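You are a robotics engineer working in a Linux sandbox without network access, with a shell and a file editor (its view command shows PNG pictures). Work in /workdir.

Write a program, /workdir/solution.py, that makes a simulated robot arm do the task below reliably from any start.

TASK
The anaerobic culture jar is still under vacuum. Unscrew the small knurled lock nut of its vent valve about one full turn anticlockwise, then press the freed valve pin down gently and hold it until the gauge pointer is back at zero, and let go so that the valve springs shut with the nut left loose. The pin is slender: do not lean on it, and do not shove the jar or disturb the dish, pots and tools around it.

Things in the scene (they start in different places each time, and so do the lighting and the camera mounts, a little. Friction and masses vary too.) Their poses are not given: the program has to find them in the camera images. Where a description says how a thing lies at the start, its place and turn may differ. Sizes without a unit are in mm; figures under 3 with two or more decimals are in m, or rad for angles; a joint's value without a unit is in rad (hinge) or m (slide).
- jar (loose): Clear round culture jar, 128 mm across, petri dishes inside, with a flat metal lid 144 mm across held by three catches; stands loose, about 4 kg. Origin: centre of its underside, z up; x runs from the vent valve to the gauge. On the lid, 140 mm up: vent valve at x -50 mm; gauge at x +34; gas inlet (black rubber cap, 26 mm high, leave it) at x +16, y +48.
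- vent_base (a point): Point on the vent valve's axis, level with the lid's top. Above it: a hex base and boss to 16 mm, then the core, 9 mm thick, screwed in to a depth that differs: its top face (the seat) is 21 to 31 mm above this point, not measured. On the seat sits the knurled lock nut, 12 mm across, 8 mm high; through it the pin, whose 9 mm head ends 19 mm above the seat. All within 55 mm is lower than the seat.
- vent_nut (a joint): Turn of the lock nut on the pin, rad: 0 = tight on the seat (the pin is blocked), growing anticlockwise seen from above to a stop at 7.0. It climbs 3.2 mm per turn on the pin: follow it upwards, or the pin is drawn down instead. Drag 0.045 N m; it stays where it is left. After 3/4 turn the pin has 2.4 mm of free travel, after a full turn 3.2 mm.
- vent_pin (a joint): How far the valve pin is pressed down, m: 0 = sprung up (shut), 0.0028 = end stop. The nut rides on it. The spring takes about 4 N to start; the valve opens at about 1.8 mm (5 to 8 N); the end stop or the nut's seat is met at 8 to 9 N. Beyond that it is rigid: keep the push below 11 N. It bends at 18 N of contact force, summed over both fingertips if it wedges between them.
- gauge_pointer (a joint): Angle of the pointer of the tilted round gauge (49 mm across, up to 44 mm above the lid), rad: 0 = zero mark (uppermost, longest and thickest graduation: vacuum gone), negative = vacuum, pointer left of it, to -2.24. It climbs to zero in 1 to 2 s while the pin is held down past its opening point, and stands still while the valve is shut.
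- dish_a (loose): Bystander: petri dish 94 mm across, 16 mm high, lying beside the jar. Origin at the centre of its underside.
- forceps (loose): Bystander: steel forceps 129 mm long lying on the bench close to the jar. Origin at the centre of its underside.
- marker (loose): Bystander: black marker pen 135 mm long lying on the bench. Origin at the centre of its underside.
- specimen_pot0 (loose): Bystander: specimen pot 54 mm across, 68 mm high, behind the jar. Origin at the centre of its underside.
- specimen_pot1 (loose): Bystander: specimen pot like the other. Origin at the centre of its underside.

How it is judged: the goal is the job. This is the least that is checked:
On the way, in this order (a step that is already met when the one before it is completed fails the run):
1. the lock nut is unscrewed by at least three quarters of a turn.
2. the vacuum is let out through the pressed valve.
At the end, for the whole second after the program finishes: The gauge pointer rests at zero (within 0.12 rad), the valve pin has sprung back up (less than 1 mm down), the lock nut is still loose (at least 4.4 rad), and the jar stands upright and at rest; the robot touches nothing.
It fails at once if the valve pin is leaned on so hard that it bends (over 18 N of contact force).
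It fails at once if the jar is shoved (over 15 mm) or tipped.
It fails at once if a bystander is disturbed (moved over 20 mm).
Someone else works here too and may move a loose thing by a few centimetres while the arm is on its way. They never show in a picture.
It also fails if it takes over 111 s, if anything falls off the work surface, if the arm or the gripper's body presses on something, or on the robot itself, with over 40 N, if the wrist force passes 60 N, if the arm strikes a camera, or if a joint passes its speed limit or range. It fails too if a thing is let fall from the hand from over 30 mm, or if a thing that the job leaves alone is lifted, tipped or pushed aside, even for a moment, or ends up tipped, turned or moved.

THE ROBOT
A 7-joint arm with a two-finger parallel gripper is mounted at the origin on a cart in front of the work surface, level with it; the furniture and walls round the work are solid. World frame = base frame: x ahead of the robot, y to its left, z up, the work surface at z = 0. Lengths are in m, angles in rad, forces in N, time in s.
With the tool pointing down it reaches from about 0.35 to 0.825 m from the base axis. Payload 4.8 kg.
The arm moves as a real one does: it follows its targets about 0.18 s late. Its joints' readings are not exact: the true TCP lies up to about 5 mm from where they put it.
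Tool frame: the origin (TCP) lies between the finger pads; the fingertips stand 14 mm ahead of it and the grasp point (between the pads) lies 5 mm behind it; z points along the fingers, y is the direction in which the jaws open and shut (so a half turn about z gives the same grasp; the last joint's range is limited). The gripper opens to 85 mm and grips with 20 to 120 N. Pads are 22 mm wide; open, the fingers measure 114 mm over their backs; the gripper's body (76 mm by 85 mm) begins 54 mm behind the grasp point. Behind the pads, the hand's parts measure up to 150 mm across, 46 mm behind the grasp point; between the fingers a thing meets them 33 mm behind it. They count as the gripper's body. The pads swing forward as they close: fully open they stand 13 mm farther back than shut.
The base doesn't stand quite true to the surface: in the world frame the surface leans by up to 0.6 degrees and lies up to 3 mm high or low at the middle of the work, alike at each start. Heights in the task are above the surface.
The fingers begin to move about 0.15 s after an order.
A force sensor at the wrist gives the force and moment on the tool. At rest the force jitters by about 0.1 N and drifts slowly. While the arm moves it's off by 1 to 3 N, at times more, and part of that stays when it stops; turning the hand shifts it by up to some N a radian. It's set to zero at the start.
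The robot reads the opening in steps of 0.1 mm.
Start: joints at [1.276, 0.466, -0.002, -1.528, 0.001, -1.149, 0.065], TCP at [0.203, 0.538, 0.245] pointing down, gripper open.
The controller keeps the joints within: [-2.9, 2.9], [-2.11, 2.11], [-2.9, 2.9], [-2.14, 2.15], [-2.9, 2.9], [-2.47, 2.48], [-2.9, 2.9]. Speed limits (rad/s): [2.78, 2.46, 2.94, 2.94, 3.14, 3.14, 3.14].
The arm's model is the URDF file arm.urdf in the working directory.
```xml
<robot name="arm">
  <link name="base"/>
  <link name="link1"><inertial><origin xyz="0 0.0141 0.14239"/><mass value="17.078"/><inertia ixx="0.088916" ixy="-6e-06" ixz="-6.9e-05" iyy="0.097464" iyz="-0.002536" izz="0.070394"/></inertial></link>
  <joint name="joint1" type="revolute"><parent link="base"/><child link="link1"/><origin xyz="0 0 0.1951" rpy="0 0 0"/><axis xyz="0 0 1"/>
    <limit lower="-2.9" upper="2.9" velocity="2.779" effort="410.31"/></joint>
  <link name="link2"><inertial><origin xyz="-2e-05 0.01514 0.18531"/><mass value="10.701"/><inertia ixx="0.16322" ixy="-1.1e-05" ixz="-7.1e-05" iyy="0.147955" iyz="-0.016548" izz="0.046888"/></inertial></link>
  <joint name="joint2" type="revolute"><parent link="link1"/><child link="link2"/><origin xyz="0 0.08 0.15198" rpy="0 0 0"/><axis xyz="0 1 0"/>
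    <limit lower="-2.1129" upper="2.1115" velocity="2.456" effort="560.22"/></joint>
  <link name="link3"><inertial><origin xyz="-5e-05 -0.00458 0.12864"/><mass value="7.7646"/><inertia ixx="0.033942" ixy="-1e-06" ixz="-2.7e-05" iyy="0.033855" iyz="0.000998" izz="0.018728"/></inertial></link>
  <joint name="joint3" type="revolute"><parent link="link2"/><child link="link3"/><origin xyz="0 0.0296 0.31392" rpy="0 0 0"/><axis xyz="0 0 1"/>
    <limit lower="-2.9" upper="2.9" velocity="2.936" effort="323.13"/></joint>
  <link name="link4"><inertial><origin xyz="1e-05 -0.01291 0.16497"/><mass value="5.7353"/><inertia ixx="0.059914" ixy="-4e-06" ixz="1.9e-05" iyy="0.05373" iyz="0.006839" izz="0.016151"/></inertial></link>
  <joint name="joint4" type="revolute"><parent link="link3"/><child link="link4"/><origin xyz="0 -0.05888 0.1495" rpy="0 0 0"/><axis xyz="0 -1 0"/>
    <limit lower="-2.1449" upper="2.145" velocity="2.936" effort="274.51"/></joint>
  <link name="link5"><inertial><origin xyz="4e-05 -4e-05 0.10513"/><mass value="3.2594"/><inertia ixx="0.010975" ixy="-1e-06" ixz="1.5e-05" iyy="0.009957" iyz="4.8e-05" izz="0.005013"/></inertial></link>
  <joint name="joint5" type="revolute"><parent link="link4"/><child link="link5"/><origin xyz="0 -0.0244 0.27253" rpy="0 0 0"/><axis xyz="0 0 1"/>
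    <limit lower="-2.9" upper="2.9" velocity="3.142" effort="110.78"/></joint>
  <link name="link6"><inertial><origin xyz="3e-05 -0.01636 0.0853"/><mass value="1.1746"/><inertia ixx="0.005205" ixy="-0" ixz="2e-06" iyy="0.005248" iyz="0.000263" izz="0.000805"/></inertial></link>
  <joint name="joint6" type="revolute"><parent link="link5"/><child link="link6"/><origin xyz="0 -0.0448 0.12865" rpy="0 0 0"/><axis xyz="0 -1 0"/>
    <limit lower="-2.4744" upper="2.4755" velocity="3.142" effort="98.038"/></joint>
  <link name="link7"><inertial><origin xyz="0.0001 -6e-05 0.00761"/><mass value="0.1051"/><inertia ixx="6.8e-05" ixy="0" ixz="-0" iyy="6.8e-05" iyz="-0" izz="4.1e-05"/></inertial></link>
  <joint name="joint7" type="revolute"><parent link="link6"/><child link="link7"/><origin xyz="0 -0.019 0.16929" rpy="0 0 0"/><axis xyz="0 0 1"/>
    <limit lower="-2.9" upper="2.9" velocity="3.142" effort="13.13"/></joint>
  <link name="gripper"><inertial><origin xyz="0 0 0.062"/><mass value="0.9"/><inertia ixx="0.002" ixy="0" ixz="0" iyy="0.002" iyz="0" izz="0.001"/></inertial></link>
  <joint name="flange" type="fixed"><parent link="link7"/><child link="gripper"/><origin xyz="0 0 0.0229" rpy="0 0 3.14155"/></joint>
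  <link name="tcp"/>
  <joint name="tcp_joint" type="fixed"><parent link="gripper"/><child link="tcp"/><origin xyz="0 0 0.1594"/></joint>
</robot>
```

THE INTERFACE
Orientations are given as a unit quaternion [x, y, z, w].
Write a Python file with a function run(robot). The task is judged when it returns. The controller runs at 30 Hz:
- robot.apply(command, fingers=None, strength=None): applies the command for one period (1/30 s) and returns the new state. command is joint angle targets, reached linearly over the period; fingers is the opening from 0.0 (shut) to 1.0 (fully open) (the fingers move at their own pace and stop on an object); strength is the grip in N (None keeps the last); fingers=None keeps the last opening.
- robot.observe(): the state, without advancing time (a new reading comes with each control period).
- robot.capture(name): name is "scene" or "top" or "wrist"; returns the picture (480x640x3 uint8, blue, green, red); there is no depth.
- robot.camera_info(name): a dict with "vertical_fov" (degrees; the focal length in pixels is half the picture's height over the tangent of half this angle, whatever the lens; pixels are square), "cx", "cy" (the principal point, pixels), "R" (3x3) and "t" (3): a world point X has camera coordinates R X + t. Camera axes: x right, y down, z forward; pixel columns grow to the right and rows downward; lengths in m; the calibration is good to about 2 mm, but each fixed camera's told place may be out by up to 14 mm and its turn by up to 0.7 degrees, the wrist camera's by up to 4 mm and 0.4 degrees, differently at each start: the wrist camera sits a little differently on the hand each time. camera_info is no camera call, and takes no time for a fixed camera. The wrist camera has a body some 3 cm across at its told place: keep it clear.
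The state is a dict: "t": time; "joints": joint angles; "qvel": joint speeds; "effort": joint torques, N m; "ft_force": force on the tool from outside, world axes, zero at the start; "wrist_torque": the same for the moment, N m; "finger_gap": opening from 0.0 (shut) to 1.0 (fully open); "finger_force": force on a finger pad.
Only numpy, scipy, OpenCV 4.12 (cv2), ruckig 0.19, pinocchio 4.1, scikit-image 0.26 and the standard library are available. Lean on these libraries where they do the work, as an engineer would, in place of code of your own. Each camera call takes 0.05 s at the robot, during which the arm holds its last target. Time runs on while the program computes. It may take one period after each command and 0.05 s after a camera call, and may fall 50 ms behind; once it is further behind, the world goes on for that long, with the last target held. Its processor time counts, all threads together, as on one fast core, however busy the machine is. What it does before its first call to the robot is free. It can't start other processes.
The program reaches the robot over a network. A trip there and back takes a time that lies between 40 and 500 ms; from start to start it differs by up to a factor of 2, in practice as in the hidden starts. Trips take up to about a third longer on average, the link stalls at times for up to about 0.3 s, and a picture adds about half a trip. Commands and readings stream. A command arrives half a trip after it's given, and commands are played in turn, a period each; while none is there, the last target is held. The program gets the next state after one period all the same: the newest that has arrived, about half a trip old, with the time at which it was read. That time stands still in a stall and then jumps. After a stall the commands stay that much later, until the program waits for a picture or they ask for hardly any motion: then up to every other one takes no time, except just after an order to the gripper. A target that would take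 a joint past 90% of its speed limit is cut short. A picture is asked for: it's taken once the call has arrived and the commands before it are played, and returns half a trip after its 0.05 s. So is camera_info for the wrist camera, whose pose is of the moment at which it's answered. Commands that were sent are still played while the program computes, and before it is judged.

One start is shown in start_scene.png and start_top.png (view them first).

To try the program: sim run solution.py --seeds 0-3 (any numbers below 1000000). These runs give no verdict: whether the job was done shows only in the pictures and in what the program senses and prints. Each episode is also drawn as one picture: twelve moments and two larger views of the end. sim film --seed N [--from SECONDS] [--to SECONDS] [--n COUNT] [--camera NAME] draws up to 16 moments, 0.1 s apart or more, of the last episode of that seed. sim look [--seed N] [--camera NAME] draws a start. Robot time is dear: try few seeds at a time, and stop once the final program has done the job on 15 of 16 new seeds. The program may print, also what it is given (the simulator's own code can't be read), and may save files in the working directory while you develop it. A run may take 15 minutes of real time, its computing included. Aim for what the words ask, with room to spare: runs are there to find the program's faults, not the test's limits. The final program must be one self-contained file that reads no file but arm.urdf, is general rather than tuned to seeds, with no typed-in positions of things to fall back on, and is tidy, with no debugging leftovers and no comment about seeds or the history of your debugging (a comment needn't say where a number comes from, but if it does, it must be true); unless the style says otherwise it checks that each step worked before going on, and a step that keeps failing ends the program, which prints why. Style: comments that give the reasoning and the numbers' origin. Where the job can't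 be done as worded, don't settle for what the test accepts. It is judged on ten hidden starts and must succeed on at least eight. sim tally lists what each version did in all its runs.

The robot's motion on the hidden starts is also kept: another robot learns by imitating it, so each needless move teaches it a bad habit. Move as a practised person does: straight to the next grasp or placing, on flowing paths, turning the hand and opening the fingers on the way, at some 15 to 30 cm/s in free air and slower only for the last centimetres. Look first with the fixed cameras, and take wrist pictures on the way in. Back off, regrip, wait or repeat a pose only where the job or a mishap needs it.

View /workdir/start_scene.png

View /workdir/start_top.png

```bash
cd /workdir; ls -la; sim --help; sim run --help; sim look --help; sim film --help; nproc
```

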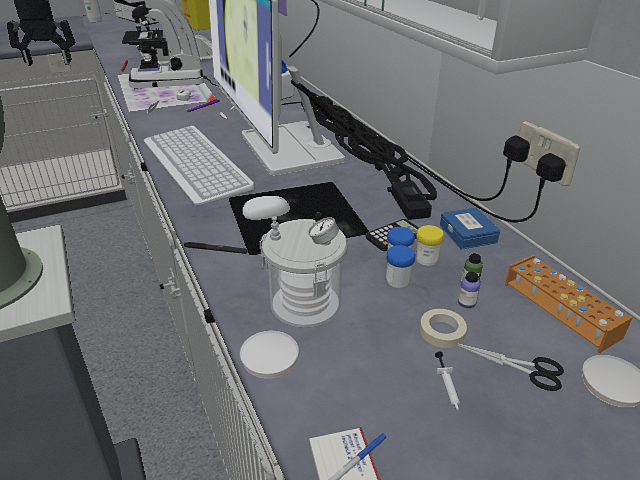

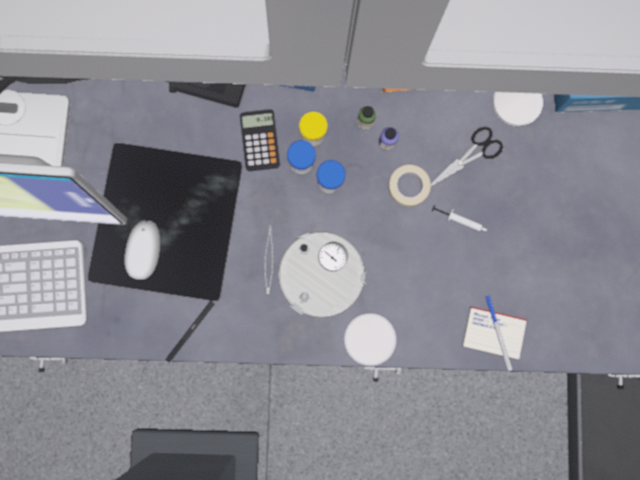

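```text
total 896
drwxr-xr-x  3 agent agent   4096 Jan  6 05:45 .
drwxr-xr-x 23 root  root    4096 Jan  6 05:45 ..
-rw-r--r--  1 agent agent   3493 Jan  1  1970 arm.urdf
drwxr-xr-x  2 agent agent   4096 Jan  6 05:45 pics
-rw-r--r--  1 agent agent 518150 Jan  1  1970 start_scene.png
-rw-r--r--  1 agent agent 379910 Jan  1  1970 start_top.png
usage: sim [-h] {run,look,film,tally} ...

positional arguments:
  {run,look,film,tally}

options:
  -h, --help            show this help message and exit
usage: sim run [-h] [--seeds SEEDS] [--film] program

positional arguments:
  program

options:
  -h, --help     show this help message and exit
  --seeds SEEDS
  --film
usage: sim look [-h] [--seed SEED] [--camera CAMERA]

options:
  -h, --help       show this help message and exit
  --seed SEED
  --camera CAMERA
usage: sim film [-h] [--seed SEED] [--from START] [--to STOP] [--n N]
                [--camera CAMERA]

options:
  -h, --help       show this help message and exit
  --seed SEED
  --from START
  --to STOP
  --n N
  --camera CAMERA
4
```

```bash
cd /workdir; for s in 1 2 3 4; do sim look --seed $s; done; sim look --seed 1 --camera wrist; ls pics; cat arm.urdf | head -5; python3 -c "import cv2,pinocchio,ruckig;print(1)"
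```

```text
picture: /workdir/pics/look_1.png
picture: /workdir/pics/look_2.png
picture: /workdir/pics/look_3.png
picture: /workdir/pics/look_4.png
picture: /workdir/pics/look_5.png
look_1.png
look_2.png
look_3.png
look_4.png
look_5.png
<robot name="arm">
  <link name="base"/>
  <link name="link1"><inertial><origin xyz="0 0.0141 0.14239"/><mass value="17.078"/><inertia ixx="0.088916" ixy="-6e-06" ixz="-6.9e-05" iyy="0.097464" iyz="-0.002536" izz="0.070394"/></inertial></link>
  <joint name="joint1" type="revolute"><parent link="base"/><child link="link1"/><origin xyz="0 0 0.1951" rpy="0 0 0"/><axis xyz="0 0 1"/>
    <limit lower="-2.9" upper="2.9" velocity="2.779" effort="410.31"/></joint>
1
```

View /workdir/pics/look_1.png

View /workdir/pics/look_2.png

View /workdir/pics/look_3.png

View /workdir/pics/look_5.png

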